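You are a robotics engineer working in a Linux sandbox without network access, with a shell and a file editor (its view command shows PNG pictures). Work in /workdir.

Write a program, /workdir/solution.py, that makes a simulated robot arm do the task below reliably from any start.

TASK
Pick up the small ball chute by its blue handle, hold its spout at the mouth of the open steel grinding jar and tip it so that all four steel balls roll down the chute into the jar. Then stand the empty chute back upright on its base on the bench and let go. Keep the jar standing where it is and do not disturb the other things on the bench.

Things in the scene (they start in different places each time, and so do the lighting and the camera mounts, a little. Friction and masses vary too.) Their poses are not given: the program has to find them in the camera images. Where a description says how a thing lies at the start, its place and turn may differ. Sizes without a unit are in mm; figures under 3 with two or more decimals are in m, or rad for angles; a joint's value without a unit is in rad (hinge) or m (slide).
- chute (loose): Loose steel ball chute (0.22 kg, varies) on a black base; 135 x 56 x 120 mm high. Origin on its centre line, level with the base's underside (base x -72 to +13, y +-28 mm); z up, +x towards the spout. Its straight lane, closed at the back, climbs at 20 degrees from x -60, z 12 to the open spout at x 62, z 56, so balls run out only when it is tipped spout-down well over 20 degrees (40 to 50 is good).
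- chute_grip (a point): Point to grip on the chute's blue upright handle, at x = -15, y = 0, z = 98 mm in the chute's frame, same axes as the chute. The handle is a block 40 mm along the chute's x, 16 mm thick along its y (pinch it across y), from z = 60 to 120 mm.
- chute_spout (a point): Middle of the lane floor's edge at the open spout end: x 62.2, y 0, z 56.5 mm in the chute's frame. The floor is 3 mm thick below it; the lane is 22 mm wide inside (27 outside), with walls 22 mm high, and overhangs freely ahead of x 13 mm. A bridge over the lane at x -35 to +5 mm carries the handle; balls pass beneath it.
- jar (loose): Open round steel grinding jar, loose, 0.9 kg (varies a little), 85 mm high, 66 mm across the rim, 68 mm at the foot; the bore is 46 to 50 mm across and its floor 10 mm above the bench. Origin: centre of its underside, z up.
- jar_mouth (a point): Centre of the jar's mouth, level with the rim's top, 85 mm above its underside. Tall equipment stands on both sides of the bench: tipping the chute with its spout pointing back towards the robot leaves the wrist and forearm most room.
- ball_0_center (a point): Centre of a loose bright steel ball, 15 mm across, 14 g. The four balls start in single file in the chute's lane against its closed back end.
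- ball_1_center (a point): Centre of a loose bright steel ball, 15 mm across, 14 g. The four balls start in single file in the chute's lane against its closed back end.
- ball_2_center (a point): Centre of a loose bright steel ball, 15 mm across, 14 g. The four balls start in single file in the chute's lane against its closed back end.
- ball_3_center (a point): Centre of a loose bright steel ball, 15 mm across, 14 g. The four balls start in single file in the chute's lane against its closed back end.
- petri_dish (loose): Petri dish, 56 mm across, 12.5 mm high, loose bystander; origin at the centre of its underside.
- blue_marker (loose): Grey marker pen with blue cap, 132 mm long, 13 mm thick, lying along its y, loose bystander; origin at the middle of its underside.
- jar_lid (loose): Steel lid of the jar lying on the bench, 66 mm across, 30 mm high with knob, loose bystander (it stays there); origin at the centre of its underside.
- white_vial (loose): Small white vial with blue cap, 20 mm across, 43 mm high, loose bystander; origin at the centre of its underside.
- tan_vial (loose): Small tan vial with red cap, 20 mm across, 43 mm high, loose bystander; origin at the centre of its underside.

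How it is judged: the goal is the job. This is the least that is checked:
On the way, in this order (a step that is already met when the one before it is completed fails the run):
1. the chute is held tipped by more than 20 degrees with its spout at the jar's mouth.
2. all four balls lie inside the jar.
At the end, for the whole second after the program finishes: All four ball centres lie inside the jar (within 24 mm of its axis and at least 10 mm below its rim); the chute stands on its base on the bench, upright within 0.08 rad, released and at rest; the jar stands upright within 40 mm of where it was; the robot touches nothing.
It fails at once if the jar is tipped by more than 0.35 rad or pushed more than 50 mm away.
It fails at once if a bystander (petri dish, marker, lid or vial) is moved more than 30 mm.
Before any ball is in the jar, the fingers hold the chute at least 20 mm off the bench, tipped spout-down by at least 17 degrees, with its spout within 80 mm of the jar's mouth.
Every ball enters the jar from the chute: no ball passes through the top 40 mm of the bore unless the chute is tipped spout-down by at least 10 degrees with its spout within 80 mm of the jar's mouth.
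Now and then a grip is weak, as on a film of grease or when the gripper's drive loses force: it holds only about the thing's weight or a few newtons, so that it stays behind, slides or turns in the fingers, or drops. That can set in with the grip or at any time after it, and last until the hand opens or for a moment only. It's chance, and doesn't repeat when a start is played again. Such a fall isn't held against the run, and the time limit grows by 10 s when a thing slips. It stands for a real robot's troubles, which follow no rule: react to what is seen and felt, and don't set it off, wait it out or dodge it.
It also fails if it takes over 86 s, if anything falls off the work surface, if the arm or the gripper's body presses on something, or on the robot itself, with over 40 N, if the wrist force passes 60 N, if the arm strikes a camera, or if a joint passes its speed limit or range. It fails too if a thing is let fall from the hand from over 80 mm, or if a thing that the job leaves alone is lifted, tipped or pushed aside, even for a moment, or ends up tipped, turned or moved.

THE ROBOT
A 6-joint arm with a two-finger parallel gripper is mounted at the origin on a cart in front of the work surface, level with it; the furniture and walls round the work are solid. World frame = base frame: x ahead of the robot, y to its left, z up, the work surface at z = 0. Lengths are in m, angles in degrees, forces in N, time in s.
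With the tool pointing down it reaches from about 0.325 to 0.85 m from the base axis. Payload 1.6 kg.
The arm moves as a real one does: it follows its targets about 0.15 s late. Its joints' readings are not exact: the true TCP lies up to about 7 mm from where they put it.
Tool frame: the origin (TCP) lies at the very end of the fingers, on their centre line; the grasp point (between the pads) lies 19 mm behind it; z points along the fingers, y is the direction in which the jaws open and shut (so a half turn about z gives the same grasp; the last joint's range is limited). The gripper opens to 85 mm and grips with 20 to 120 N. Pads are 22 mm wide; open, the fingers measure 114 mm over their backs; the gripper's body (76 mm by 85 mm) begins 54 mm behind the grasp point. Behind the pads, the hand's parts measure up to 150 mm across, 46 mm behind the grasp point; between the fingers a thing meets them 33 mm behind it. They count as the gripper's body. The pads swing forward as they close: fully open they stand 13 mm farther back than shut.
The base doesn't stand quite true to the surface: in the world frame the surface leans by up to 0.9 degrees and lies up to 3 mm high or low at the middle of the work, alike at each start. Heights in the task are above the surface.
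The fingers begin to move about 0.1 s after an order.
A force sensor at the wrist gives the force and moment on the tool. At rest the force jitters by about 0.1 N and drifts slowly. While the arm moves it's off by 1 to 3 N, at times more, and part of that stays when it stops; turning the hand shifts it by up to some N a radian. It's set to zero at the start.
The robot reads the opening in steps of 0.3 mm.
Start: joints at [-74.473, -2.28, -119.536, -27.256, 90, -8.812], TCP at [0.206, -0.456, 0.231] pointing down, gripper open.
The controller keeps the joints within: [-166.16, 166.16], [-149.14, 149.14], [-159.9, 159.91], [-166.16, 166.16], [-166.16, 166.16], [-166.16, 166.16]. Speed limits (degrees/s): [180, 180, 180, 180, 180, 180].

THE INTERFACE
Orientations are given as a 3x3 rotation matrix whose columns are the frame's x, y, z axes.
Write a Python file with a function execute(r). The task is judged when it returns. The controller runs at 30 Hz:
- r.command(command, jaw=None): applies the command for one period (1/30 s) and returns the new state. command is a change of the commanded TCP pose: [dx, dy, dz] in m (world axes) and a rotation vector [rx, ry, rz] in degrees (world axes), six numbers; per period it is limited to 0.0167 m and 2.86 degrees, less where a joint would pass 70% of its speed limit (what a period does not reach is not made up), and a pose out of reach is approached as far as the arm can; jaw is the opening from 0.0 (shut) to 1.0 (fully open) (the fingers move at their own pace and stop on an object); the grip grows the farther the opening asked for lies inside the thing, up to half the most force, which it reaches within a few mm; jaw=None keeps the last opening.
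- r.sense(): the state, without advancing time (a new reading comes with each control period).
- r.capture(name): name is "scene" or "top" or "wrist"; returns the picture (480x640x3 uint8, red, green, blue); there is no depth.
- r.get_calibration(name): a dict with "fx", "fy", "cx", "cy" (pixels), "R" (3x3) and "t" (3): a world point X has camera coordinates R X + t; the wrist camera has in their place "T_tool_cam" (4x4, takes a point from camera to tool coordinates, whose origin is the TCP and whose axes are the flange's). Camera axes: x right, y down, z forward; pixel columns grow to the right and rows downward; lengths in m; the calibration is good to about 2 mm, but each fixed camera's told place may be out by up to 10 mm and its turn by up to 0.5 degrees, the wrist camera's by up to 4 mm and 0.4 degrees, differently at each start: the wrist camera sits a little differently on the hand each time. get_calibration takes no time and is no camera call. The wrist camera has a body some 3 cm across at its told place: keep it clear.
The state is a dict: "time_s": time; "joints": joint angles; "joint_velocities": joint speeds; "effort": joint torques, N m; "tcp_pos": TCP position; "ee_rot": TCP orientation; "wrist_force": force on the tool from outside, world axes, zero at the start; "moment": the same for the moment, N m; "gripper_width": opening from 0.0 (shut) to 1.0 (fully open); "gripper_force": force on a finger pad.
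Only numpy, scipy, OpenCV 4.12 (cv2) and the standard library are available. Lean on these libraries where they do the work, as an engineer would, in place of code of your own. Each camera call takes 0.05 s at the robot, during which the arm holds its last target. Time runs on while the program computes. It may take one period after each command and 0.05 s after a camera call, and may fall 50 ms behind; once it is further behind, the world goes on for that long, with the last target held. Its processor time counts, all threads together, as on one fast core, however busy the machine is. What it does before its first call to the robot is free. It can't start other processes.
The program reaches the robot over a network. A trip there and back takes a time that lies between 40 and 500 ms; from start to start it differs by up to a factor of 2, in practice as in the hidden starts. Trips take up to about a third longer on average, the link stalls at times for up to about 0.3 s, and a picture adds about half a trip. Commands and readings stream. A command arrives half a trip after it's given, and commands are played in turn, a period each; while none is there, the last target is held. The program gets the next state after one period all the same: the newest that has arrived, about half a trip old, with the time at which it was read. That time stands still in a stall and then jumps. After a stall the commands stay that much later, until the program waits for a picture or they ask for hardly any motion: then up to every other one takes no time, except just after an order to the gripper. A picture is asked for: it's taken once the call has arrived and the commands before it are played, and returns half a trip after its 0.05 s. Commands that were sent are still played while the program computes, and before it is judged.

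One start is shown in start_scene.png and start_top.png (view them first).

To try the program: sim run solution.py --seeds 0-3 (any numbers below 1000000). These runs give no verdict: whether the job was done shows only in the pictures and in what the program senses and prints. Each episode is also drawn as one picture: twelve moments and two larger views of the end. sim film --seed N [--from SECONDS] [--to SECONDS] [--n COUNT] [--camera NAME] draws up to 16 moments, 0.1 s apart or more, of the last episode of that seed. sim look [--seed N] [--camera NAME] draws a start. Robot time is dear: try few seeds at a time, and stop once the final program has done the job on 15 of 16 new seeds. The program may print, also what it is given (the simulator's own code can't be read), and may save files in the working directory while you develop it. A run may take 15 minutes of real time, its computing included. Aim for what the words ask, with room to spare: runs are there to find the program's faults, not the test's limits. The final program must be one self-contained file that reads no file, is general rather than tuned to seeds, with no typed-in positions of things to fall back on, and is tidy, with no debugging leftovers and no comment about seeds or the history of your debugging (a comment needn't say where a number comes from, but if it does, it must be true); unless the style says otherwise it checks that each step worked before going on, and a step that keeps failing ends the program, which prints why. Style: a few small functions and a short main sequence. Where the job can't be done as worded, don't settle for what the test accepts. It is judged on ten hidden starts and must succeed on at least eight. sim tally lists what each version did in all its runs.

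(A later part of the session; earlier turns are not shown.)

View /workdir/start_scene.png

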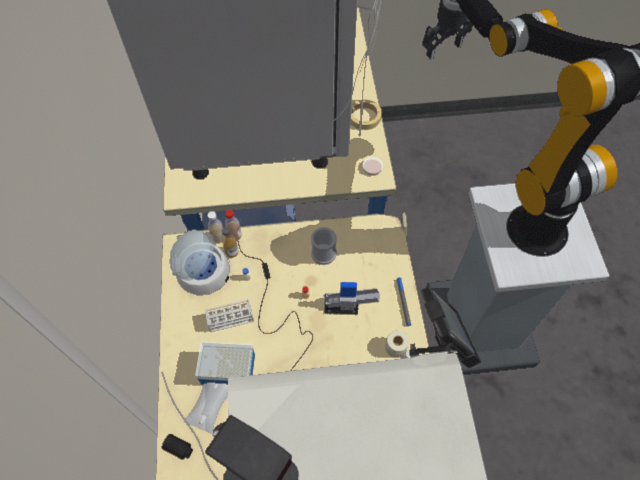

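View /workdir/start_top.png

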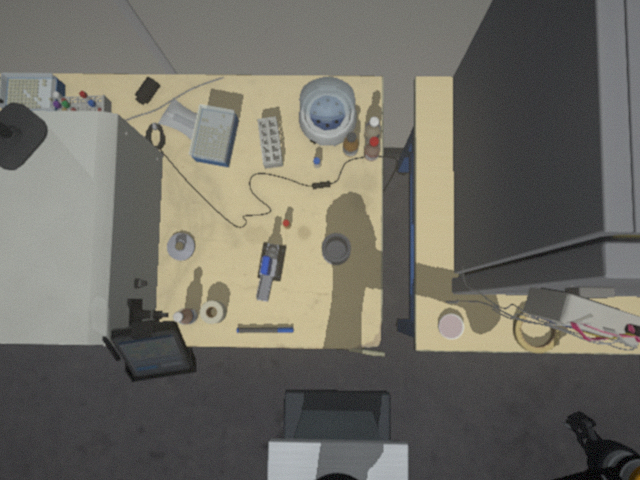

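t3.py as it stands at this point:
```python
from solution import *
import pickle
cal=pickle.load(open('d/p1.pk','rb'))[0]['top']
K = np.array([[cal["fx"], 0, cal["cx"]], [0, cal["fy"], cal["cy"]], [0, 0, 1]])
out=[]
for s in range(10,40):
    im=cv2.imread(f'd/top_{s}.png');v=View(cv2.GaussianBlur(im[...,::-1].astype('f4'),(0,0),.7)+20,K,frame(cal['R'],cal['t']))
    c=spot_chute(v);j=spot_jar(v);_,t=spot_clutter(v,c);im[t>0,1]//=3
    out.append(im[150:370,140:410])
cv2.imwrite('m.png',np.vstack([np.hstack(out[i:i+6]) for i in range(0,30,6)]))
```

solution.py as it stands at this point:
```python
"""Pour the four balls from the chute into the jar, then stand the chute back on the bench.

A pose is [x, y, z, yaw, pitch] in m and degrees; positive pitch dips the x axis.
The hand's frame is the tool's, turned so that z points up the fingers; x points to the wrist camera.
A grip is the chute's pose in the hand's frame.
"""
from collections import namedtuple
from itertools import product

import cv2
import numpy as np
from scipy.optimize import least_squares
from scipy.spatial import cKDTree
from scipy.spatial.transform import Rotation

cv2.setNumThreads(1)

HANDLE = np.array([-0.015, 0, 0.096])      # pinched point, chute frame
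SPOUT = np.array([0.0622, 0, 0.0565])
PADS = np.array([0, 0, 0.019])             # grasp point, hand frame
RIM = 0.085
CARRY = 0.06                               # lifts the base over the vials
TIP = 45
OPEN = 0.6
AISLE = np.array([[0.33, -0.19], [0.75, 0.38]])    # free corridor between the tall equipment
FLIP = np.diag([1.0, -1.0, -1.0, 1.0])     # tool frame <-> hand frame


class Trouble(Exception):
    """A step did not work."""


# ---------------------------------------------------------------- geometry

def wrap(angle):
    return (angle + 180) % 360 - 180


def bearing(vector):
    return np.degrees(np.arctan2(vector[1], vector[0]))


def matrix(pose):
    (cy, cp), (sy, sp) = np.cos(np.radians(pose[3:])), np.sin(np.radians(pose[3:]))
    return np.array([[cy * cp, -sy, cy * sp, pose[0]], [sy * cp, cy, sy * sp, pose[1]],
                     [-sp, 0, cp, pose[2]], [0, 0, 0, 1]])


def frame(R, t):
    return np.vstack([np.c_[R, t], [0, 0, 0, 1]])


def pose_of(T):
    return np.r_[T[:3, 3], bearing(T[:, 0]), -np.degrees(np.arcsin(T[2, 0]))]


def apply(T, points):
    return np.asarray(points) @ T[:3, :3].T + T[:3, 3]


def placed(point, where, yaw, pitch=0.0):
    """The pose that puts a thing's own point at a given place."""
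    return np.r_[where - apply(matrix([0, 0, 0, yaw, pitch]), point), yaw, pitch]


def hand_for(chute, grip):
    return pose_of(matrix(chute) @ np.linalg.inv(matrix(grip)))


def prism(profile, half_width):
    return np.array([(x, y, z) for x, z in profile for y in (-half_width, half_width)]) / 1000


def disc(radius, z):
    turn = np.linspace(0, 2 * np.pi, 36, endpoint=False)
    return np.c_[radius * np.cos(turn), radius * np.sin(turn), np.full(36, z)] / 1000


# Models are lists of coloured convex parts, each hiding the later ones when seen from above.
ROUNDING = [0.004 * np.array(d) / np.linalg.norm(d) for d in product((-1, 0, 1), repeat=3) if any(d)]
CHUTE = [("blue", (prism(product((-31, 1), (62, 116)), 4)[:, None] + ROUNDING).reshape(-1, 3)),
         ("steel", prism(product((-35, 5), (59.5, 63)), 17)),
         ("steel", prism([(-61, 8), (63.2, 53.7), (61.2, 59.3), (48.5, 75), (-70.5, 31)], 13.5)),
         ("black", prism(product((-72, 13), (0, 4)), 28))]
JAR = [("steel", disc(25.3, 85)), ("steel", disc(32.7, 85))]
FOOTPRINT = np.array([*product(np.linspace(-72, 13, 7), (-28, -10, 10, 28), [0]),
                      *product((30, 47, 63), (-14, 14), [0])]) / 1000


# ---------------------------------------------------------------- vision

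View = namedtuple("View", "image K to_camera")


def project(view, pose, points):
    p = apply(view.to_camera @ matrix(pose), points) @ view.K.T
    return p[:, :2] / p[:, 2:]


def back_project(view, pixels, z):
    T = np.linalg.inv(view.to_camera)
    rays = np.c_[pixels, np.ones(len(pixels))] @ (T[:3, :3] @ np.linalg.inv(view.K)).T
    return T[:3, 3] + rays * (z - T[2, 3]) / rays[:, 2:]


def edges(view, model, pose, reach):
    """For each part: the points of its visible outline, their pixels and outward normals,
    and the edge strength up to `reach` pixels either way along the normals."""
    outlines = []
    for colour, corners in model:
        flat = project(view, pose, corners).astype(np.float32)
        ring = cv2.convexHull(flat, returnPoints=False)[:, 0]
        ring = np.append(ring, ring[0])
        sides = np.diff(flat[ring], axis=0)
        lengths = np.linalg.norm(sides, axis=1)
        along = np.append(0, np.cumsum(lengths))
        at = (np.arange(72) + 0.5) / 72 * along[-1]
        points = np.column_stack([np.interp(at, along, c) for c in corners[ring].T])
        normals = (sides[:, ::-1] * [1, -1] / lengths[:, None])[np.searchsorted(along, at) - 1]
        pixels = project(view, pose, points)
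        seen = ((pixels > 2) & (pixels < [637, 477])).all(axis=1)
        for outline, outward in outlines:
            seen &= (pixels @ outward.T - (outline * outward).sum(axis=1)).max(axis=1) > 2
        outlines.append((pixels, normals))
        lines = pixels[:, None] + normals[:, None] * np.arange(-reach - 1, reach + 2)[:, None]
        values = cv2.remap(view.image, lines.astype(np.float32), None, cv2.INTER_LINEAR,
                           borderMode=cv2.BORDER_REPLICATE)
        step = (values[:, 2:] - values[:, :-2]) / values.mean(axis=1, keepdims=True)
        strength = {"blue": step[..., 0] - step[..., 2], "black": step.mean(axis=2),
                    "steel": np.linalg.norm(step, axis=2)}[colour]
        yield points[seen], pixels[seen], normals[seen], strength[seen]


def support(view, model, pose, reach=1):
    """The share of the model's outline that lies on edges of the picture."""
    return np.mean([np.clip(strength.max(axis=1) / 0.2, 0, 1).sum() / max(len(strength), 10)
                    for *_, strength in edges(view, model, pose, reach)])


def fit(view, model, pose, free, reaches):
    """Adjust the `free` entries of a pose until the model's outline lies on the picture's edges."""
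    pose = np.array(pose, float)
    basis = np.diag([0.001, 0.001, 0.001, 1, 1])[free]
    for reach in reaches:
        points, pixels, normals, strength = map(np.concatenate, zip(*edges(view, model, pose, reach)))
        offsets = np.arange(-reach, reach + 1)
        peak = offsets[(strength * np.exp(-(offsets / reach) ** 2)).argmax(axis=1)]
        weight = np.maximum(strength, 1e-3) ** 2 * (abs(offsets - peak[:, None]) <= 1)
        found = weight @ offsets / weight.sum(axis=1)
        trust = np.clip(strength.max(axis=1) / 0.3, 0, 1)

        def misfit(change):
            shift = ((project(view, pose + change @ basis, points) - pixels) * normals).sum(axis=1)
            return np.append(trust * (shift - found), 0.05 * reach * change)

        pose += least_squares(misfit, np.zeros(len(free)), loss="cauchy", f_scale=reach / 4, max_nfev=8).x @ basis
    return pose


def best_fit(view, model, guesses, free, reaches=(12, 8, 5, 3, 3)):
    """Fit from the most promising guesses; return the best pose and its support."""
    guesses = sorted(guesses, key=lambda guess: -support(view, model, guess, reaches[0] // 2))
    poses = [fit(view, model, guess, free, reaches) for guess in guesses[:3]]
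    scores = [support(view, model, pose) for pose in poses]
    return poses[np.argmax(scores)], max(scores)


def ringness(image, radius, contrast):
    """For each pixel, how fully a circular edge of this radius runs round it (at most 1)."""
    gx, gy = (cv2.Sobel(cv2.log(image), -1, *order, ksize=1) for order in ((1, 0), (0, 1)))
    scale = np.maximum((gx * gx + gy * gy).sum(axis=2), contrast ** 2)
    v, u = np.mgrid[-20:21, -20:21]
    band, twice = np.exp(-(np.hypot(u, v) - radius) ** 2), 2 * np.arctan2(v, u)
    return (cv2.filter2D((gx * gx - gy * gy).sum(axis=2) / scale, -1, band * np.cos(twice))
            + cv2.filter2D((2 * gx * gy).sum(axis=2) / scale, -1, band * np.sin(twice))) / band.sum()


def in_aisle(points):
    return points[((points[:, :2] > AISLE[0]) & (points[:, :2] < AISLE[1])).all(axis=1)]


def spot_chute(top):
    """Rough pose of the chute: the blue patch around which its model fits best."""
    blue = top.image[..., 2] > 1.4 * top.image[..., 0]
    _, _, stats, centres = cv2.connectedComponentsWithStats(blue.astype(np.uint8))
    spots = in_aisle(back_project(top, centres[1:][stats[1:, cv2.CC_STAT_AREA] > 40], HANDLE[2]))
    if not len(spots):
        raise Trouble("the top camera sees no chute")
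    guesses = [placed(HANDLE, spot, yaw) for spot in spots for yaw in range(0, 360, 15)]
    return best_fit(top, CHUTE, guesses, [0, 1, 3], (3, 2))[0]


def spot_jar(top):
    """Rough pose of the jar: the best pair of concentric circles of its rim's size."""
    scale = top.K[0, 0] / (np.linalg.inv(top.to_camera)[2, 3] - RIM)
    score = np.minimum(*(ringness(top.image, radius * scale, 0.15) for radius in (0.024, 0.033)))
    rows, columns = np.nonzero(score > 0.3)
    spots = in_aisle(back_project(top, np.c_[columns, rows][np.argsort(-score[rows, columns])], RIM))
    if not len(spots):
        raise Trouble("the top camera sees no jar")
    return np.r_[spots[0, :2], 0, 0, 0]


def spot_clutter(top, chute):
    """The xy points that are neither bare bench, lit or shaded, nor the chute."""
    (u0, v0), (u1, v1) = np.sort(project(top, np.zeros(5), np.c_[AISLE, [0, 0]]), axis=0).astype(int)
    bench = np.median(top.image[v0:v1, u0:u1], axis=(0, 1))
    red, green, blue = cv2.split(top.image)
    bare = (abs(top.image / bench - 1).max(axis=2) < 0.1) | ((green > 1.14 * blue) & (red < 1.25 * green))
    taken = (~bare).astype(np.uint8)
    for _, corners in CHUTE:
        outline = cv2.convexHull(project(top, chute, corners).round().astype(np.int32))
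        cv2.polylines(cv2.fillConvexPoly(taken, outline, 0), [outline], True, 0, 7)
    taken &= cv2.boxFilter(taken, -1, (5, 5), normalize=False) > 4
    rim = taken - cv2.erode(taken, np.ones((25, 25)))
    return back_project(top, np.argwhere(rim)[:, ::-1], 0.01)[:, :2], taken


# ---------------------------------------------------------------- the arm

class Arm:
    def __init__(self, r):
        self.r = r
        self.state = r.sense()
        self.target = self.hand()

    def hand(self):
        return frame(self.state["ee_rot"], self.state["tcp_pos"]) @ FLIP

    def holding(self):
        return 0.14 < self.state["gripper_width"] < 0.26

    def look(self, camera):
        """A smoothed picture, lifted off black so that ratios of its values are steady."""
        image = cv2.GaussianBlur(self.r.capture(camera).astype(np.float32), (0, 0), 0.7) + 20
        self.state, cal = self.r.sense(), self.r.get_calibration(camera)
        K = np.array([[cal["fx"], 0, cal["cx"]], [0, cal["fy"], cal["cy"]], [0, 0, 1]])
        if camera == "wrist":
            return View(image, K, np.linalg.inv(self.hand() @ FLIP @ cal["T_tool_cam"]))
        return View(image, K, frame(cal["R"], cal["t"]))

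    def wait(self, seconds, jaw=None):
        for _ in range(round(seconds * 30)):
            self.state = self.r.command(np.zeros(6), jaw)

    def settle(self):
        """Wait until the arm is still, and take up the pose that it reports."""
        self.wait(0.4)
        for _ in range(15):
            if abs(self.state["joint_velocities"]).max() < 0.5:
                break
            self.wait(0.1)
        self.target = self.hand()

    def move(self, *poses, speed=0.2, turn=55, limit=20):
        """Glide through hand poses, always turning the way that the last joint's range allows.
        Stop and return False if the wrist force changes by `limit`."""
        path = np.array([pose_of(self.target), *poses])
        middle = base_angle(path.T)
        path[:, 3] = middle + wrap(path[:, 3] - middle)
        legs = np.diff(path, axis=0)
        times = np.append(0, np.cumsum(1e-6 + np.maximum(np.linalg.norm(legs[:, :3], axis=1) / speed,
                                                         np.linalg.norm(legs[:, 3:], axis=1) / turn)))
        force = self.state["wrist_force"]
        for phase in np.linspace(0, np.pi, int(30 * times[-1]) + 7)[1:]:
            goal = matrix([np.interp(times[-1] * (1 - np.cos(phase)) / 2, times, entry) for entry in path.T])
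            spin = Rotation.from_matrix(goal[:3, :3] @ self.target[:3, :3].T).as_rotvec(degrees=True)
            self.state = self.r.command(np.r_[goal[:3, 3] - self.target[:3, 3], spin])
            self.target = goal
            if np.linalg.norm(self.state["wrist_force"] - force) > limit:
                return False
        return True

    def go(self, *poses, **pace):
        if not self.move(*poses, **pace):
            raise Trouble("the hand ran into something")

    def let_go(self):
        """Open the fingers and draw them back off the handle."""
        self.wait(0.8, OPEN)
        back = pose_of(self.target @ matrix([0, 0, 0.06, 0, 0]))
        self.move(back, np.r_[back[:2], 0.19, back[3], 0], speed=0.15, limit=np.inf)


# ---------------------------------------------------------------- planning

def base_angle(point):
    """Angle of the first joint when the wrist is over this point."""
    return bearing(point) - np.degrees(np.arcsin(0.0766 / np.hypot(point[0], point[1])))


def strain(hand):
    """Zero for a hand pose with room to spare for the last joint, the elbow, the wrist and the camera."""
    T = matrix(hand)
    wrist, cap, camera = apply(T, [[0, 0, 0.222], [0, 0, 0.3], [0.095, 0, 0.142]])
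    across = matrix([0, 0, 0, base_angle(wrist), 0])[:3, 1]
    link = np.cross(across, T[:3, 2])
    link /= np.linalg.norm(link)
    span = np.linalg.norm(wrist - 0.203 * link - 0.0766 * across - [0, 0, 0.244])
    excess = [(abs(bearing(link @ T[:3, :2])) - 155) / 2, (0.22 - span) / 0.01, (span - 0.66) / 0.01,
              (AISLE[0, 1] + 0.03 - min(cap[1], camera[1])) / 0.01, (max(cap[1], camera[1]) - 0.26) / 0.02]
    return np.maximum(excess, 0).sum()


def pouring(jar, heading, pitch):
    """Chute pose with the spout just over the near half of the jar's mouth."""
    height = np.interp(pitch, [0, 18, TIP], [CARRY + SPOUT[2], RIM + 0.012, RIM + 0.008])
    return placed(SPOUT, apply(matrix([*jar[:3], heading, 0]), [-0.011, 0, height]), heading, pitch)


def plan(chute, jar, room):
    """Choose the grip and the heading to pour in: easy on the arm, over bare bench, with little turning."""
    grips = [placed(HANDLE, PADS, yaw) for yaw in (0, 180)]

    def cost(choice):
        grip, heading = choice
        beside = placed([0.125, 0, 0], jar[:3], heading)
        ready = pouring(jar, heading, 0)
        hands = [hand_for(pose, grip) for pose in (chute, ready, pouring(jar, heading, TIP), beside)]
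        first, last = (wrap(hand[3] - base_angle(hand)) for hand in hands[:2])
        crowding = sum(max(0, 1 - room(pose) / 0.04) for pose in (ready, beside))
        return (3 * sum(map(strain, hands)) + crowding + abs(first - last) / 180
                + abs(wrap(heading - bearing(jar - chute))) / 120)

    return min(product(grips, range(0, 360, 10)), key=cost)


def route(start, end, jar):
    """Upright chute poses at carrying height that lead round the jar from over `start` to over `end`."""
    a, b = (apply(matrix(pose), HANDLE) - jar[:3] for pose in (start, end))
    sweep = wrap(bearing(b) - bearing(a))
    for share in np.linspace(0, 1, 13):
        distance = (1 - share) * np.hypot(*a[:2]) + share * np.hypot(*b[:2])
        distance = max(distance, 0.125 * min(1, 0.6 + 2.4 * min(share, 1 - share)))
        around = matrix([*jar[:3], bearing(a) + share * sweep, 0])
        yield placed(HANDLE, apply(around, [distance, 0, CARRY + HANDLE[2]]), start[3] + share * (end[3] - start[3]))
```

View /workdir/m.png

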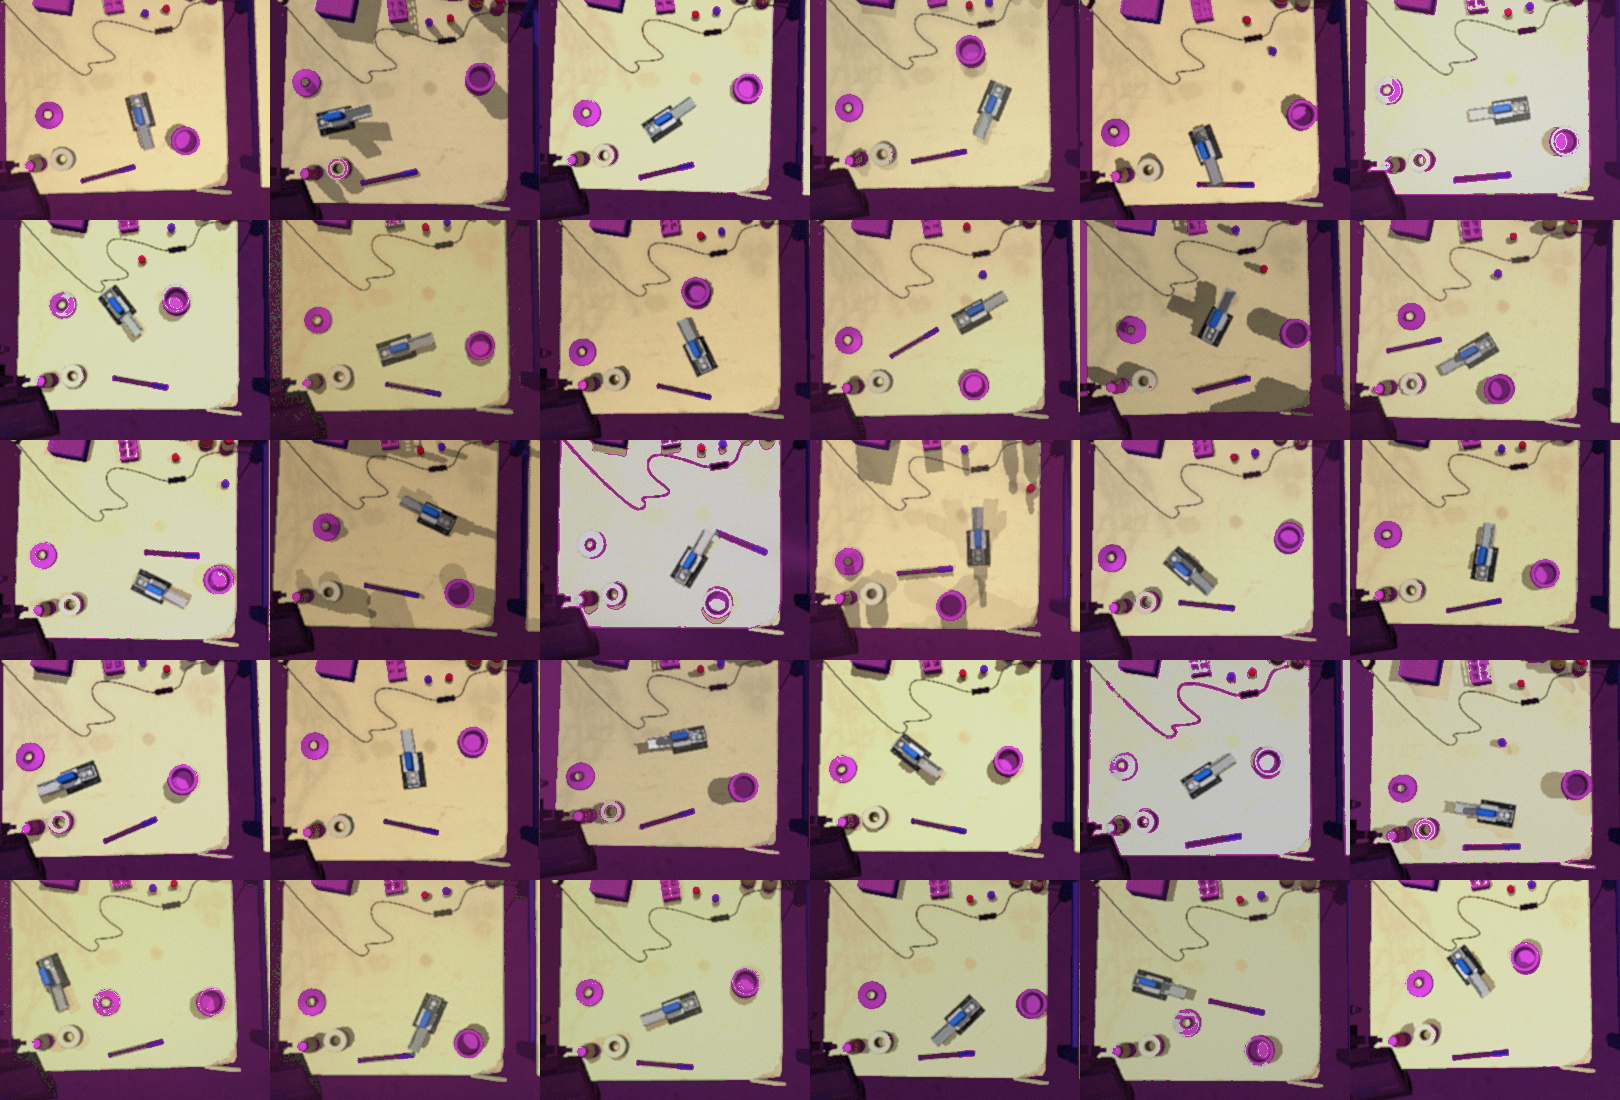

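```bash
cd /workdir; python3 - <<'E'
s=open('solution.py').read()
a=s.index('def spot_clutter');b=s.index('# ---------------------------------------------------------------- the arm')
s=s[:a]+'''def free_space(top, chute):
    """A top view whose pixels hold the distance to the nearest clutter or bench edge."""
    (u0, v0), (u1, v1) = np.sort(project(top, np.zeros(5), np.c_[AISLE, [0, 0]]), axis=0).astype(int)
    red, green, blue = cv2.split(top.image)
    lit = abs(top.image / np.median(top.image[v0:v1, u0:u1], axis=(0, 1)) - 1).max(axis=2) < 0.1
    shaded = (green > 1.14 * blue) & (red < 1.25 * green)
    thin_and_dark = green < 0.75 * cv2.morphologyEx(green, cv2.MORPH_CLOSE, np.ones((7, 7)))
    bare = ((lit | shaded) & ~thin_and_dark).astype(np.uint8)
    for _, corners in CHUTE:
        outline = cv2.convexHull(project(top, chute, corners).round().astype(np.int32))
        cv2.polylines(cv2.fillConvexPoly(bare, outline, 1), [outline], True, 1, 9)
    bare |= cv2.boxFilter(bare, -1, (5, 5), normalize=False) > 20
    metres_per_pixel = (AISLE[1, 1] - AISLE[0, 1]) / (u1 - u0)
    return top._replace(image=cv2.distanceTransform(bare, cv2.DIST_L2, 5) * metres_per_pixel)


def crowding(space, chute):
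    """From 0 where the chute would stand with bare bench all round it to 1 where it would touch something."""
    u, v = np.clip(project(space, chute, FOOTPRINT).round().astype(int), 0, [639, 479]).T
    return max(0, 1 - space.image[v, u].min() / 0.025)


def ball_in_lane(view, chute):
    return False


'''+s[b:s.index('def plan(')]+'''def plan(chute, jar, space):
    """Choose the grip and the heading to pour in: easy on the arm, over bare bench, with little turning."""
    def cost(choice):
        grip, heading = choice
        beside = placed([0.135, 0, 0], jar[:3], heading)
        hands = [hand_for(pose, grip) for pose in (chute, beside, pouring(jar, heading, TIP))]
        first, last = (wrap(hand[3] - base_angle(hand)) for hand in hands[:2])
        return (3 * sum(map(strain, hands)) + 2 * crowding(space, beside) + abs(first - last) / 180
                + abs(wrap(heading - bearing(jar - chute))) / 120)

    return min(product([placed(HANDLE, PADS, yaw) for yaw in (0, 180)], range(0, 360, 10)), key=cost)


def parking(chute, grip, space, level):
    """The nearest clear place to stand the chute without turning it."""
    spots = [np.r_[chute[:2] + step, level, chute[3], 0] for step in product(np.linspace(-0.18, 0.18, 25), repeat=2)]

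    def cost(spot):
        return np.linalg.norm((spot - chute)[:2]) + 0.6 * crowding(space, spot)

    return min(sorted(spots, key=cost)[:60], key=lambda spot: cost(spot) + 0.05 * strain(hand_for(spot, grip)))


def route(start, end, jar, grip):
    """Hand poses that carry the chute upright round the jar, from over `start` to over `end`."""
    a, b = (apply(matrix(pose), HANDLE) - jar[:3] for pose in (start, end))
    first, last = (base_angle(hand) + wrap(hand[3] - base_angle(hand))
                   for hand in (hand_for(start, grip), hand_for(end, grip)))
    height = CARRY + HANDLE[2]
    steps = np.linspace([max(np.hypot(*a[:2]), 0.115), bearing(a), max(a[2], height), start[3]],
                        [max(np.hypot(*b[:2]), 0.115), bearing(a) + wrap(bearing(b) - bearing(a)), height,
                         start[3] + last - first], 12)
    return [hand_for(placed(HANDLE, apply(matrix([*jar[:3], around, 0]), [distance, 0, z]), yaw), grip)
            for distance, around, z, yaw in steps]


# ---------------------------------------------------------------- steps

def locate(arm, model, guess, hand):
    """Look closely from a hand pose; return the thing's pose, or None if it does not stand there, and the view."""
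    arm.go(hand)
    arm.settle()
    view = arm.look("wrist")
    guesses = [guess + [*step, 0, 0, 0] for step in product(np.linspace(-0.028, 0.028, 9), repeat=2)]
    pose, score = best_fit(view, model, guesses, [0, 1, 2, 3] if model is CHUTE else [0, 1, 2])
    return (pose if score > 0.7 and abs(pose[2]) < 0.02 else None), view


def locate_jar(arm, guess, yaw):
    """Looking with the hand turned as for pouring cancels most of the error in the camera's mount."""
    for back in (0.045, 0.02):
        jar, _ = locate(arm, JAR, guess, placed([back, 0, -0.18], guess[:3], yaw))
        if jar is not None:
            return jar
    raise Trouble("the jar does not stand where it was seen")


def locate_chute(arm, guess, viewpoint):
    """Find the standing chute from a hand pose given by `viewpoint`, asking the top camera if it has strayed."""
    chute, view = locate(arm, CHUTE, guess, viewpoint(guess))
    if chute is None:
        arm.go(*ENTRY[::-1])
        arm.settle()
        guess = spot_chute(arm.look("top"))
        arm.go(ENTRY[-1])
        chute, view = locate(arm, CHUTE, guess, viewpoint(guess))
    if chute is None:
        raise Trouble("the chute is not seen standing on its base")
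    return chute, view


def over_lane(chute):
    """A hand pose from which the camera sees into the closed end of the lane."""
    end = apply(matrix(chute), [-0.055, 0, 0])
    return min((placed([0.05, 0, -0.16], end, yaw) for yaw in (-90, 90)), key=strain)


def slip(before, after):
    """How far the chute has moved in the fingers between two grips."""
    return np.linalg.norm(apply(matrix(after) - matrix(before), [SPOUT, np.zeros(3)]), axis=1).max()


def measure_grip(arm, grip):
    """See how the chute sits in the fingers; None if it is not there."""
    view = arm.look("wrist")
    if not arm.holding():
        return None
    view = view._replace(to_camera=view.to_camera @ arm.hand())
    seen, score = best_fit(view, CHUTE, [grip], [0, 1, 2, 4], (10, 5, 3, 3))
    if score < 0.75 or slip(grip, seen) > 0.004:
        pinch = apply(matrix(grip), HANDLE)
        guesses = [placed(HANDLE + [0, 0, slide], [0, pinch[1], PADS[2]], grip[3], pitch)
                   for slide in np.arange(0, 0.036, 0.005) for pitch in range(-54, 13, 3)]
        seen, score = max((seen, score), best_fit(view, CHUTE, guesses, [0, 1, 2, 4]), key=lambda found: found[1])
    return seen


def check_grip(arm, grip):
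    seen = measure_grip(arm, grip)
    if seen is None or slip(grip, seen) > 0.004:
        raise Trouble("the chute slipped in the fingers")


def grasp(arm, chute, grip):
    """Pinch the handle and return the grip as seen."""
    hand = hand_for(chute, grip)
    arm.go(hand + [0, 0, 0.055, 0, 0])
    arm.go(hand, speed=0.07, limit=10)
    arm.settle()
    arm.wait(1.0, 0.0)
    grip = measure_grip(arm, grip)
    if grip is None:
        raise Trouble("the fingers missed the handle")
    return grip


def pour(arm, grip, jar, heading):
    """Lift the chute, carry it to the jar and tip it, checking the grip after every stretch."""
    chute = pose_of(arm.target @ matrix(grip))
    for lift in (0.015, CARRY):
        arm.go(hand_for(chute + [0, 0, lift, 0, 0], grip), speed=0.08)
        arm.wait(0.2)
        check_grip(arm, grip)
    path = route(chute, pouring(jar, heading, 0), jar, grip)
    for stretch in (path[:6], path[6:]):
        arm.go(*stretch, speed=0.15)
        check_grip(arm, grip)
    arm.go(*(hand_for(pouring(jar, heading, pitch), grip) for pitch in (0, 8, 16)), speed=0.08, turn=25, limit=8)
    arm.settle()
    for pitch in (21, 26, 31, 38, TIP):
        check_grip(arm, grip)
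        arm.go(hand_for(pouring(jar, heading, pitch), grip), turn=14, limit=8)
    arm.wait(0.8)
    check_grip(arm, grip)


def set_down(arm, grip, jar, space):
    """Stand the chute on the bench however it now sits in the fingers, let go and return its likely pose."""
    arm.settle()
    seen = measure_grip(arm, grip)
    grip = grip if seen is None else seen
    chute = pose_of(arm.target @ matrix(grip))
    if seen is not None and chute[2] > jar[2] + 0.005:
        if chute[2] > jar[2] + 0.03:
            start, chute = chute, parking(chute, grip, space, jar[2])
            arm.move(pose_of(arm.target) + [0, 0, 0.008, 0, 0], *route(start, chute, jar, grip), speed=0.15, turn=45)
        for height in (0.02, 0.008):
            arm.move(hand_for([*chute[:2], jar[2] + height, chute[3], 0], grip), speed=0.07, limit=6)
            arm.wait(0.2)
            grip = measure_grip(arm, grip)
            if grip is None:
                break
        else:
            arm.move(hand_for([*chute[:2], jar[2] - 0.008, chute[3], 0], grip), speed=0.008, limit=3)
            arm.settle()
    arm.let_go()
    return np.r_[chute[:2], jar[2], chute[3], 0]


def do_job(arm):
    top = arm.look("top")
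    chute, jar = spot_chute(top), spot_jar(top)
    space = rough_space = free_space(top, chute)
    rough_jar = jar
    arm.go(*ENTRY)
    for _ in range(4):
        grip, heading = plan(chute, jar, space)
        jar = locate_jar(arm, jar, heading + grip[3])
        space = rough_space._replace(to_camera=top.to_camera @ matrix(rough_jar - jar))
        chute, _ = locate_chute(arm, chute, lambda pose: hand_for(pose, grip) + [0, 0, 0.08, 0, 0])
        try:
            grip = grasp(arm, chute, grip)
            pour(arm, grip, jar, heading)
        except Trouble as why:
            print(f"Putting the chute down: {why}.")
        chute, view = locate_chute(arm, set_down(arm, grip, jar, space), over_lane)
        if not ball_in_lane(view, chute):
            locate_jar(arm, jar, -90)
            return
    raise Trouble("balls are still in the chute after four tries")


def execute(r):
    try:
        do_job(Arm(r))
        print("Done: the chute is empty and stands on its base.")
    except Trouble as why:
        print(f"Stopped: {why}.")
'''
s=s.replace('from scipy.spatial import cKDTree\n','').replace('FLIP = np.diag','ENTRY = [[0.34, -0.27, 0.22, -55, 0], [0.41, -0.05, 0.21, -45, 0]]    # hand poses leading into it\nFLIP = np.diag')
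open('solution.py','w').write(s)
E
cat > tail.py <<'E'

import pickle as _pk, time as _tm
_exec=execute
def execute(r):
    np.set_printoptions(precision=4,suppress=True,linewidth=170)
    log=[];pics=[];fits=[]
    class W:
        sense=staticmethod(r.sense);get_calibration=staticmethod(r.get_calibration)
        def command(s,c,jaw=None): x=r.command(c,jaw);log.append(x);return x
        def capture(s,n): im=r.capture(n);pics.append((n,im,r.sense()));return im
    G=globals()
    def hook(n,show):
        f=G[n]
        def g(*a,**k):
            o=f(*a,**k);fits.append((n,len(pics)-1,o[0] if n=='locate' else o,a[1] is CHUTE if n in('locate',) else None));m=show(a,o)
            if m is not None: print(round(r.sense()['time_s'],1),len(pics)-1,n,*m)
            return o
        G[n]=g
    sc=[]
    hook('best_fit',lambda a,o:sc.append(round(float(o[1]),2)))
    def pop(): x=sc[:];sc.clear();return x
    hook('plan',lambda a,o:(a[0],a[1][:2],o[0][3],o[1],pop()))
    hook('locate',lambda a,o:('C' if a[1] is CHUTE else 'J',o[0],pop()))
    hook('measure_grip',lambda a,o:(o,pop(),round(a[0].state['gripper_width'],3),round(a[0].state['gripper_force']),a[0].state['wrist_force'].round(1)))
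    hook('set_down',lambda a,o:(o,))
    try:_exec(W())
    finally:
        cal={c:r.get_calibration(c) for c in ('top','wrist','scene')}
        n='d/r_%d.pk'%int(cal['top']['fx']*1e4%1e6);print('file',n);_pk.dump((cal,log,pics,fits),open(n,'wb'))
E
cat > run.sh <<'E'
cat solution.py tail.py > dbg.py; sim run dbg.py --seeds $1 | tee out.txt
awk '/^seed [0-9]+:/{s=$2+0} /file d\//{system("mv "$2" d/s"s".pk")}' out.txt
E
cat > t3.py <<'E'
from solution import *
import pickle,time
np.set_printoptions(precision=3,suppress=True,linewidth=170)
cal=pickle.load(open('d/p1.pk','rb'))[0]['top']
K = np.array([[cal["fx"], 0, cal["cx"]], [0, cal["fy"], cal["cy"]], [0, 0, 1]])
out=[]
for s in range(10,40):
    im=cv2.imread(f'd/top_{s}.png');v=View(cv2.GaussianBlur(im[...,::-1].astype('f4'),(0,0),.7)+20,K,frame(cal['R'],cal['t']))
    c=spot_chute(v);j=spot_jar(v);sp=free_space(v,c);im[sp.image==0,1]//=3
    t=time.time();g,h=plan(c,j,sp);p=parking(pouring(j,h,45),g,sp,0);t=time.time()-t
    R=route(c,pouring(j,h,0),j,g)
    print(s,c,j[:2],g[3],h,np.array([strain(hand_for(x,g)) for x in (c,pouring(j,h,20),pouring(j,h,45),p)]+[max(map(strain,R)),crowding(sp,p),t]))
    for x,col in ((pouring(j,h,0)*[1,1,0,1,1],(0,0,255)),(p,(0,160,0))): cv2.polylines(im,[cv2.convexHull(project(v,x,FOOTPRINT).astype('i4'))],True,col)
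    out.append(im[150:370,140:410])
cv2.imwrite('m.png',np.vstack([np.hstack(out[i:i+6]) for i in range(0,30,6)]))
E
python3 t3.py
```

View /workdir/m.png

```text
10 [  0.5     0.123   0.    194.351   0.   ] [0.458 0.026] 180.0 250 [0.    0.    0.    0.    0.    0.    0.046]
11 [  0.518   0.276   0.    282.071   0.   ] [ 0.594 -0.029] 0.0 310 [1.522 0.    0.    0.    1.522 0.    0.047]
12 [  0.517   0.148   0.    301.959   0.   ] [ 0.572 -0.02 ] 0.0 300 [0.    0.    0.    0.    0.    0.    0.045]
13 [  0.526   0.039   0.    156.422   0.   ] [0.663 0.08 ] 180.0 40 [0.    0.    0.    0.    0.    0.    0.044]
14 [  0.427   0.156   0.    200.721   0.   ] [ 0.516 -0.056] 180.0 180 [0.    0.    0.    0.    0.    0.    0.045]
15 [ 0.527  0.112  0.    98.376  0.   ] [ 0.457 -0.029] 180.0 240 [0.    0.    0.81  0.    0.    0.    0.046]
16 [  0.571   0.166   0.    218.739   0.   ] [0.588 0.046] 0.0 280 [0.    0.    0.    0.    0.    0.    0.045]
17 [  0.494   0.135   0.    286.413   0.   ] [ 0.494 -0.029] 0.0 230 [0.    0.    0.    0.    0.    0.    0.045]
18 [ 0.499  0.098  0.    24.257  0.   ] [0.612 0.088] 0.0 20 [0.    0.    0.    0.    0.    0.    0.045]
19 [  0.577   0.054   0.    297.929   0.   ] [0.413 0.078] 0.0 270 [0.    0.    0.    0.    0.    0.    0.044]
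20 [  0.567   0.128   0.    332.495   0.   ] [ 0.518 -0.041] 0.0 230 [0.    0.    0.442 0.    0.    0.    0.045]
21 [  0.472   0.183   0.    119.631   0.   ] [0.4   0.106] 0.0 110 [0.    0.    0.    0.    0.049 0.    0.044]
22 [  0.434   0.08    0.    243.407   0.   ] [ 0.461 -0.046] 180.0 160 [0.    0.    0.    0.    0.    0.    0.043]
23 [ 0.618  0.091  0.    63.304  0.   ] [0.431 0.018] 0.0 100 [0.    0.    0.    0.    0.    0.    0.044]
24 [  0.517   0.095   0.    328.028   0.   ] [0.401 0.047] 0.0 270 [0.    0.    0.    0.    0.    0.    0.043]
25 [0.566 0.064 0.    0.023 0.   ] [0.407 0.124] 0.0 290 [0.    0.    0.    0.    0.    0.    0.045]
26 [  0.478   0.195   0.    228.384   0.   ] [ 0.552 -0.026] 0.0 230 [0.    0.    0.    0.    0.    0.    0.044]
27 [  0.53    0.138   0.    348.861   0.   ] [0.475 0.004] 0.0 250 [0.    0.    0.    0.    0.    0.    0.044]
28 [  0.508   0.297   0.    111.303   0.   ] [0.506 0.032] 180.0 250 [1.165 0.    0.    0.    1.165 0.    0.043]
29 [0.561 0.127 0.    6.631 0.   ] [ 0.59  -0.016] 0.0 300 [0.    0.    0.    0.    0.    0.    0.042]
30 [  0.6     0.138   0.    100.367   0.   ] [ 0.488 -0.014] 180.0 230 [0.    0.    0.    0.    0.    0.    0.045]
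31 [  0.559   0.199   0.    231.74    0.   ] [ 0.541 -0.002] 0.0 260 [0.    0.    0.036 0.    0.    0.    0.044]
32 [  0.525   0.149   0.    301.151   0.   ] [0.546 0.025] 0.0 280 [0.    0.    0.    0.    0.    0.    0.046]
33 [ 0.437  0.147  0.    78.605  0.   ] [ 0.491 -0.063] 180.0 180 [0.    0.    0.    0.    0.    0.    0.045]
34 [  0.547   0.323   0.    202.463   0.   ] [ 0.501 -0.032] 180.0 230 [5.243 0.    0.    0.    5.243 0.    0.046]
35 [  0.45    0.097   0.    155.178   0.   ] [ 0.409 -0.001] 180.0 260 [0.    0.    0.    0.    0.    0.    0.045]
36 [  0.484   0.156   0.    107.763   0.   ] [ 0.538 -0.019] 0.0 300 [0.    0.    0.    0.    0.    0.    0.046]
37 [  0.455   0.119   0.    132.934   0.   ] [ 0.496 -0.054] 180.0 220 [0.    0.    0.    0.    0.    0.    0.046]
38 [  0.541   0.263   0.    254.158   0.   ] [0.399 0.038] 0.0 270 [0.885 0.    0.    0.    0.885 0.    0.046]
39 [  0.569   0.171   0.    216.364   0.   ] [0.6   0.046] 0.0 300 [0.    0.    0.    0.    0.    0.    0.047]
```

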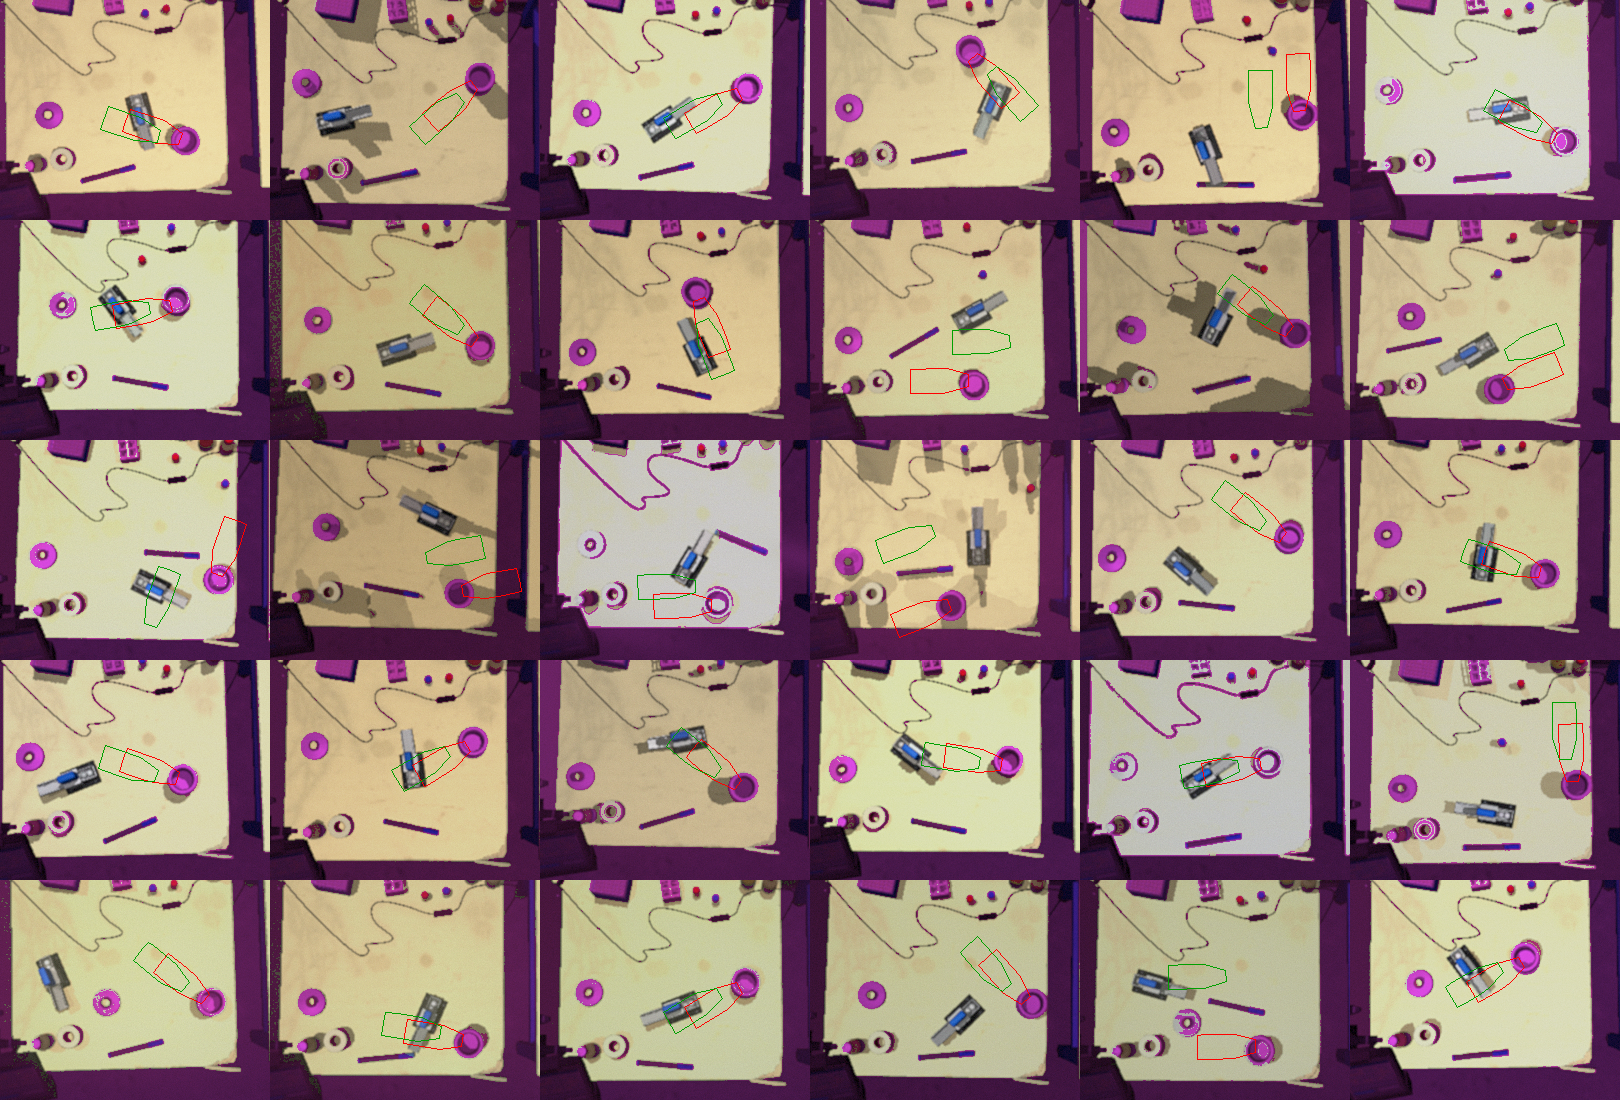

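```bash
cd /workdir; python3 - <<'E'
s=open('solution.py').read()
s=s.replace('''"""From 0 where the chute would stand with bare bench all round it to 1 where it would touch something."""''','''"""Zero where the chute would stand with bare bench all round it, over 1 where it would touch something."""''')
s=s.replace('''    return max(0, 1 - space.image[v, u].min() / 0.025)''','''    nearness = np.maximum(1 - space.image[v, u] / 0.025, 0)
    return nearness.max() + 3 * nearness.mean()''')
s=s.replace('''(max(cap[1], camera[1]) - 0.26) / 0.02]''','''
              max(y - min(0.26, x - 0.19) for x, y, _ in (cap, camera)) / 0.02]''').replace('/ 0.01, \n','/ 0.01,\n')
s=s.replace('''2 * crowding(space, beside) + abs(first - last) / 180
                + abs''','''crowding(space, beside) + 2 * crowding(space, ready)
                + abs(first - last) / 180 + abs''').replace('beside = placed([0.135, 0, 0], jar[:3], heading)','ready, beside = (placed([back, 0, 0], jar[:3], heading) for back in (0.075, 0.135))')
open('solution.py','w').write(s)
E
python3 t3.py | cut -d']' -f2-; bash run.sh 10,12 || true
cat > show.py <<'E'
from solution import *
import pickle,sys
def load(s):
    cal,log,pics,fits=pickle.load(open(f'd/s{s}.pk','rb'));return cal,log,pics,fits
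def mk(cal,pic,hand=False):
    n,im,st=pic;c=cal[n];K=np.array([[c["fx"],0,c["cx"]],[0,c["fy"],c["cy"]],[0,0,1]])
    T=frame(c['R'],c['t']) if n!='wrist' else np.linalg.inv((FLIP if hand else frame(st['ee_rot'],st['tcp_pos']))@c['T_tool_cam'])
    return View(cv2.GaussianBlur(im.astype('f4'),(0,0),.7)+20,K,T)
if __name__=='__main__':
    cal,log,pics,fits=load(sys.argv[1]);out=[]
    for i in (eval(sys.argv[2]) if len(sys.argv)>2 else range(len(pics))):
        p=pics[i];im=p[1][...,::-1].copy()
        for n,k,o,c in fits:
            if k==i and n in('locate','measure_grip') and o is not None:
                for _,px,_,_ in edges(mk(cal,p,n!='locate'),JAR if c is False else CHUTE,o,1):
                    for a in px.round().astype(int): cv2.circle(im,tuple(a.tolist()),1,(0,0,255),-1)
        cv2.putText(im,f"{i} {p[2]['time_s']:.1f}",(130,460),0,1,(0,255,0),2);out.append(im[:,120:520])
    while len(out)%5: out.append(out[0]*0)
    cv2.imwrite(f'v{sys.argv[1]}.png',np.vstack([np.hstack(out[i:i+5]) for i in range(0,len(out),5)]))
E
python3 show.py 10; python3 show.py 12
```

```text
 [0.458 0.026] 180.0 250 [0.    0.    0.    0.    0.    0.    0.052]
 [ 0.594 -0.029] 0.0 310 [1.522 0.    0.    0.    1.522 0.    0.051]
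 [ 0.572 -0.02 ] 0.0 300 [0.    0.    0.    0.    0.    0.    0.051]
 [0.663 0.08 ] 180.0 40 [0.    0.    0.    0.    0.    0.    0.052]
 [ 0.516 -0.056] 180.0 220 [0.    0.    0.    0.    0.    0.    0.052]
 [ 0.457 -0.029] 180.0 240 [0.    0.    0.81  0.    0.    0.    0.053]
 [0.588 0.046] 0.0 280 [0.    0.    0.    0.    0.    0.    0.052]
 [ 0.494 -0.029] 0.0 230 [0.    0.    0.    0.    0.    0.    0.051]
 [0.612 0.088] 0.0 20 [0.    0.    0.    0.    0.    0.    0.052]
 [0.413 0.078] 0.0 270 [0.    0.    0.    0.    0.    0.    0.051]
 [ 0.518 -0.041] 0.0 230 [0.    0.    0.442 0.    0.    0.    0.051]
 [0.4   0.106] 0.0 270 [0.5   0.    0.    0.    1.296 0.    0.053]
 [ 0.461 -0.046] 180.0 180 [0.    0.    0.827 0.    0.    0.294 0.053]
 [0.431 0.018] 0.0 260 [0.    0.    0.    0.    0.    0.    0.052]
 [0.401 0.047] 0.0 270 [0.    0.    0.    0.    0.    0.    0.052]
 [0.407 0.124] 0.0 270 [0.    0.    0.    0.    1.076 0.    0.051]
 [ 0.552 -0.026] 0.0 230 [0.    0.    0.    0.    0.    0.    0.051]
 [0.475 0.004] 0.0 250 [0.   0.   0.   0.   0.   0.   0.05]
 [0.506 0.032] 180.0 250 [1.165 0.    0.    0.    1.165 0.    0.051]
 [ 0.59  -0.016] 0.0 300 [0.    0.    0.    0.    0.    0.    0.052]
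 [ 0.488 -0.014] 180.0 230 [0.    0.    0.    0.    0.    0.    0.051]
 [ 0.541 -0.002] 0.0 260 [0.    0.    0.036 0.    0.    0.    0.053]
 [0.546 0.025] 0.0 280 [0.    0.    0.    0.    0.    0.    0.053]
 [ 0.491 -0.063] 180.0 190 [0.    0.    0.    0.    0.    0.    0.051]
 [ 0.501 -0.032] 180.0 230 [5.243 0.    0.    0.    5.243 0.    0.053]
 [ 0.409 -0.001] 180.0 260 [0.    0.    0.    0.    0.    0.    0.054]
 [ 0.538 -0.019] 0.0 300 [0.    0.    0.    0.    0.    0.    0.053]
 [ 0.496 -0.054] 180.0 220 [0.   0.   0.   0.   0.   0.   0.05]
 [0.399 0.038] 0.0 270 [0.885 0.    0.    0.    0.885 0.    0.061]
 [0.6   0.046] 0.0 300 [0.    0.    0.    0.    0.    0.    0.061]
seed 10: ran (38.6 s, 0.58 s of it while the program computed)
  peaks (forces smoothed over 0.04 s; joint_speed as a share of its limit): {'wrist_N': 17.15, 'joint_speed': 0.52}
  printed:
    2.8 0 plan [  0.518    0.107    0.     192.1566   0.    ] [0.4725 0.0062] 180.0 240 [1.0]
    6.1 1 locate J [ 0.4737 -0.0002  0.0013  0.      0.    ] [0.99]
    8.3 2 locate C [  0.5189   0.1012   0.0014 193.9005   0.    ] [0.94]
    11.4 3 measure_grip [ -0.014    0.0017  -0.0791 180.       1.3056] [0.92] 0.18 60 [1.6 0.4 5.6]
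    12.3 4 measure_grip [ -0.0141   0.0017  -0.079  180.       1.2176] [0.93] 0.18 59 [ 0.  -0.7 -3.5]
    13.5 5 measure_grip [ -0.0141   0.0017  -0.079  180.       1.2008] [0.93] 0.18 59 [ 0.2  0.1 -3.4]
    14.5 6 measure_grip [ -0.0141   0.0017  -0.079  180.       1.2082] [0.93] 0.18 59 [ 0.1 -0.6 -3.7]
    15.4 7 measure_grip [ -0.0141   0.0018  -0.0788 180.       1.1655] [0.93] 0.18 59 [ 0.3  0.  -3.3]
    17.8 8 measure_grip [ -0.0141   0.0017  -0.0789 180.       1.1491] [0.93] 0.18 59 [-0.  -0.3 -3.5]
    18.6 9 measure_grip [ -0.0143   0.0017  -0.0793 180.       1.376 ] [0.94] 0.18 59 [-0.3 -0.4 -3.7]
    19.5 10 measure_grip [ -0.0143   0.0017  -0.0793 180.       1.387 ] [0.95] 0.18 59 [ 0.2 -0.5 -3.2]
    20.3 11 measure_grip [ -0.0145   0.0018  -0.0791 180.       1.2235] [0.95] 0.18 61 [ 0.  -0.1 -3. ]
    21.3 12 measure_grip [ -0.0144   0.0018  -0.0792 180.       1.2664] [0.95] 0.18 61 [ 0.1 -0.3 -2.9]
    23.2 13 measure_grip [ -0.0145   0.0018  -0.0791 180.       1.1288] [0.94] 0.18 61 [ 0.3 -0.2 -2.7]
    23.9 14 measure_grip [ -0.0146   0.0019  -0.0791 180.       1.1249] [0.94] 0.18 61 [ 0.4 -0.2 -2.8]
    26.7 15 measure_grip [ -0.0143   0.0019  -0.0788 180.       1.1117] [0.93] 0.18 61 [ 0.2 -0.3 -2.7]
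    27.6 16 measure_grip [ -0.0143   0.0019  -0.079  180.       1.188 ] [0.93] 0.18 61 [ 0.1 -0.3 -2.7]
    31.2 16 set_down [   0.5508    0.1118    0.0013 -119.9938    0.    ]
    35.2 17 locate C [   0.5589    0.1172    0.0059 -120.7938    0.    ] [0.92]
    37.2 18 locate J [0.48   0.0025 0.0017 0.     0.    ] [1.0]
    Done: the chute is empty and stands on its base.
    file d/r_908082.pk
seed 12: ran (36.2 s, 0.7 s of it while the program computed)
  peaks (forces smoothed over 0.04 s; joint_speed as a share of its limit): {'wrist_N': 20.32, 'joint_speed': 0.47}
  printed:
    2.9 0 plan [  0.5352   0.1458   0.     304.0311   0.    ] [ 0.6005 -0.0218] 0.0 310 [1.0]
    4.9 1 locate J [ 0.6078 -0.0421  0.0074  0.      0.    ] [1.0]
    6.8 2 locate C [  0.539    0.1351   0.0061 304.8237   0.    ] [0.98]
    9.9 3 measure_grip [ 0.0141 -0.     -0.0774  0.      0.6931] [0.91] 0.18 60 [-0.2 -0.3  2.9]
    10.8 4 measure_grip [ 0.0141 -0.0001 -0.0774  0.      0.69  ] [0.92] 0.18 60 [-0.4 -0.3 -2.8]
    12.1 5 measure_grip [ 0.0143 -0.0001 -0.0775  0.      0.5143] [0.92] 0.18 60 [-0.3  0.1 -3.3]
    12.9 6 measure_grip [ 0.014  -0.0001 -0.0774  0.      0.775 ] [0.93] 0.18 60 [-0.4 -0.1 -2.4]
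    13.8 7 measure_grip [ 0.0142 -0.0001 -0.0774  0.      0.6292] [0.92] 0.18 60 [-0.2 -0.3 -3.1]
    17.2 8 measure_grip [ 0.0139 -0.0001 -0.0781  0.      0.4044] [0.92] 0.18 60 [-0.6 -0.  -2.7]
    18.0 9 measure_grip [ 0.0133 -0.0001 -0.0777  0.      1.0652] [0.92] 0.18 60 [-0.5  0.  -2.5]
    18.9 10 measure_grip [ 0.013  -0.0001 -0.0777  0.      1.2923] [0.92] 0.18 60 [-0.5  0.3 -2.7]
    19.7 11 measure_grip [ 0.0145 -0.0003 -0.0785  0.     -0.1961] [0.91] 0.18 62 [-0.1 -0.  -2.4]
    20.7 12 measure_grip [ 0.014  -0.0003 -0.0786  0.      0.1751] [0.89] 0.18 62 [-0.4  0.1 -2.5]
    22.6 13 measure_grip [ 0.0141 -0.0003 -0.0787  0.      0.0623] [0.89] 0.18 62 [-0.4  0.3 -2.3]
    23.3 14 measure_grip [ 0.0137 -0.0003 -0.0785  0.      0.4838] [0.91] 0.18 62 [-0.6  0.3 -2.4]
    26.0 15 measure_grip [ 0.015  -0.0002 -0.0778  0.     -0.0959] [0.92] 0.18 62 [-0.6  0.4 -2.1]
    26.9 16 measure_grip [ 0.0152 -0.0002 -0.0779  0.     -0.2598] [0.92] 0.18 62 [-0.7  0.2 -2.2]
    30.6 16 set_down [  0.5309   0.0462   0.0074 -50.0083   0.    ]
    32.8 17 locate C [  0.5336   0.047    0.0007 -50.4265   0.    ] [1.0]
    34.8 18 locate J [ 0.6068 -0.0429  0.0071  0.      0.    ] [1.0]
    Done: the chute is empty and stands on its base.
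    file d/r_908082.pk
seed 10 drawn, picture: /workdir/pics/film_4_10.png
seed 12 drawn, picture: /workdir/pics/film_4_12.png
2 run
mv: cannot stat 'd/r_908082.pk': No such file or directory
Traceback (most recent call last):
  File "/workdir/show.py", line 10, in <module>
    cal,log,pics,fits=load(sys.argv[1]);out=[]
                      ~~~~^^^^^^^^^^^^^
  File "/workdir/show.py", line 4, in load
    cal,log,pics,fits=pickle.load(open(f'd/s{s}.pk','rb'));return cal,log,pics,fits
                                  ~~~~^^^^^^^^^^^^^^^^^^^
FileNotFoundError: [Errno 2] No such file or directory: 'd/s12.pk'
```

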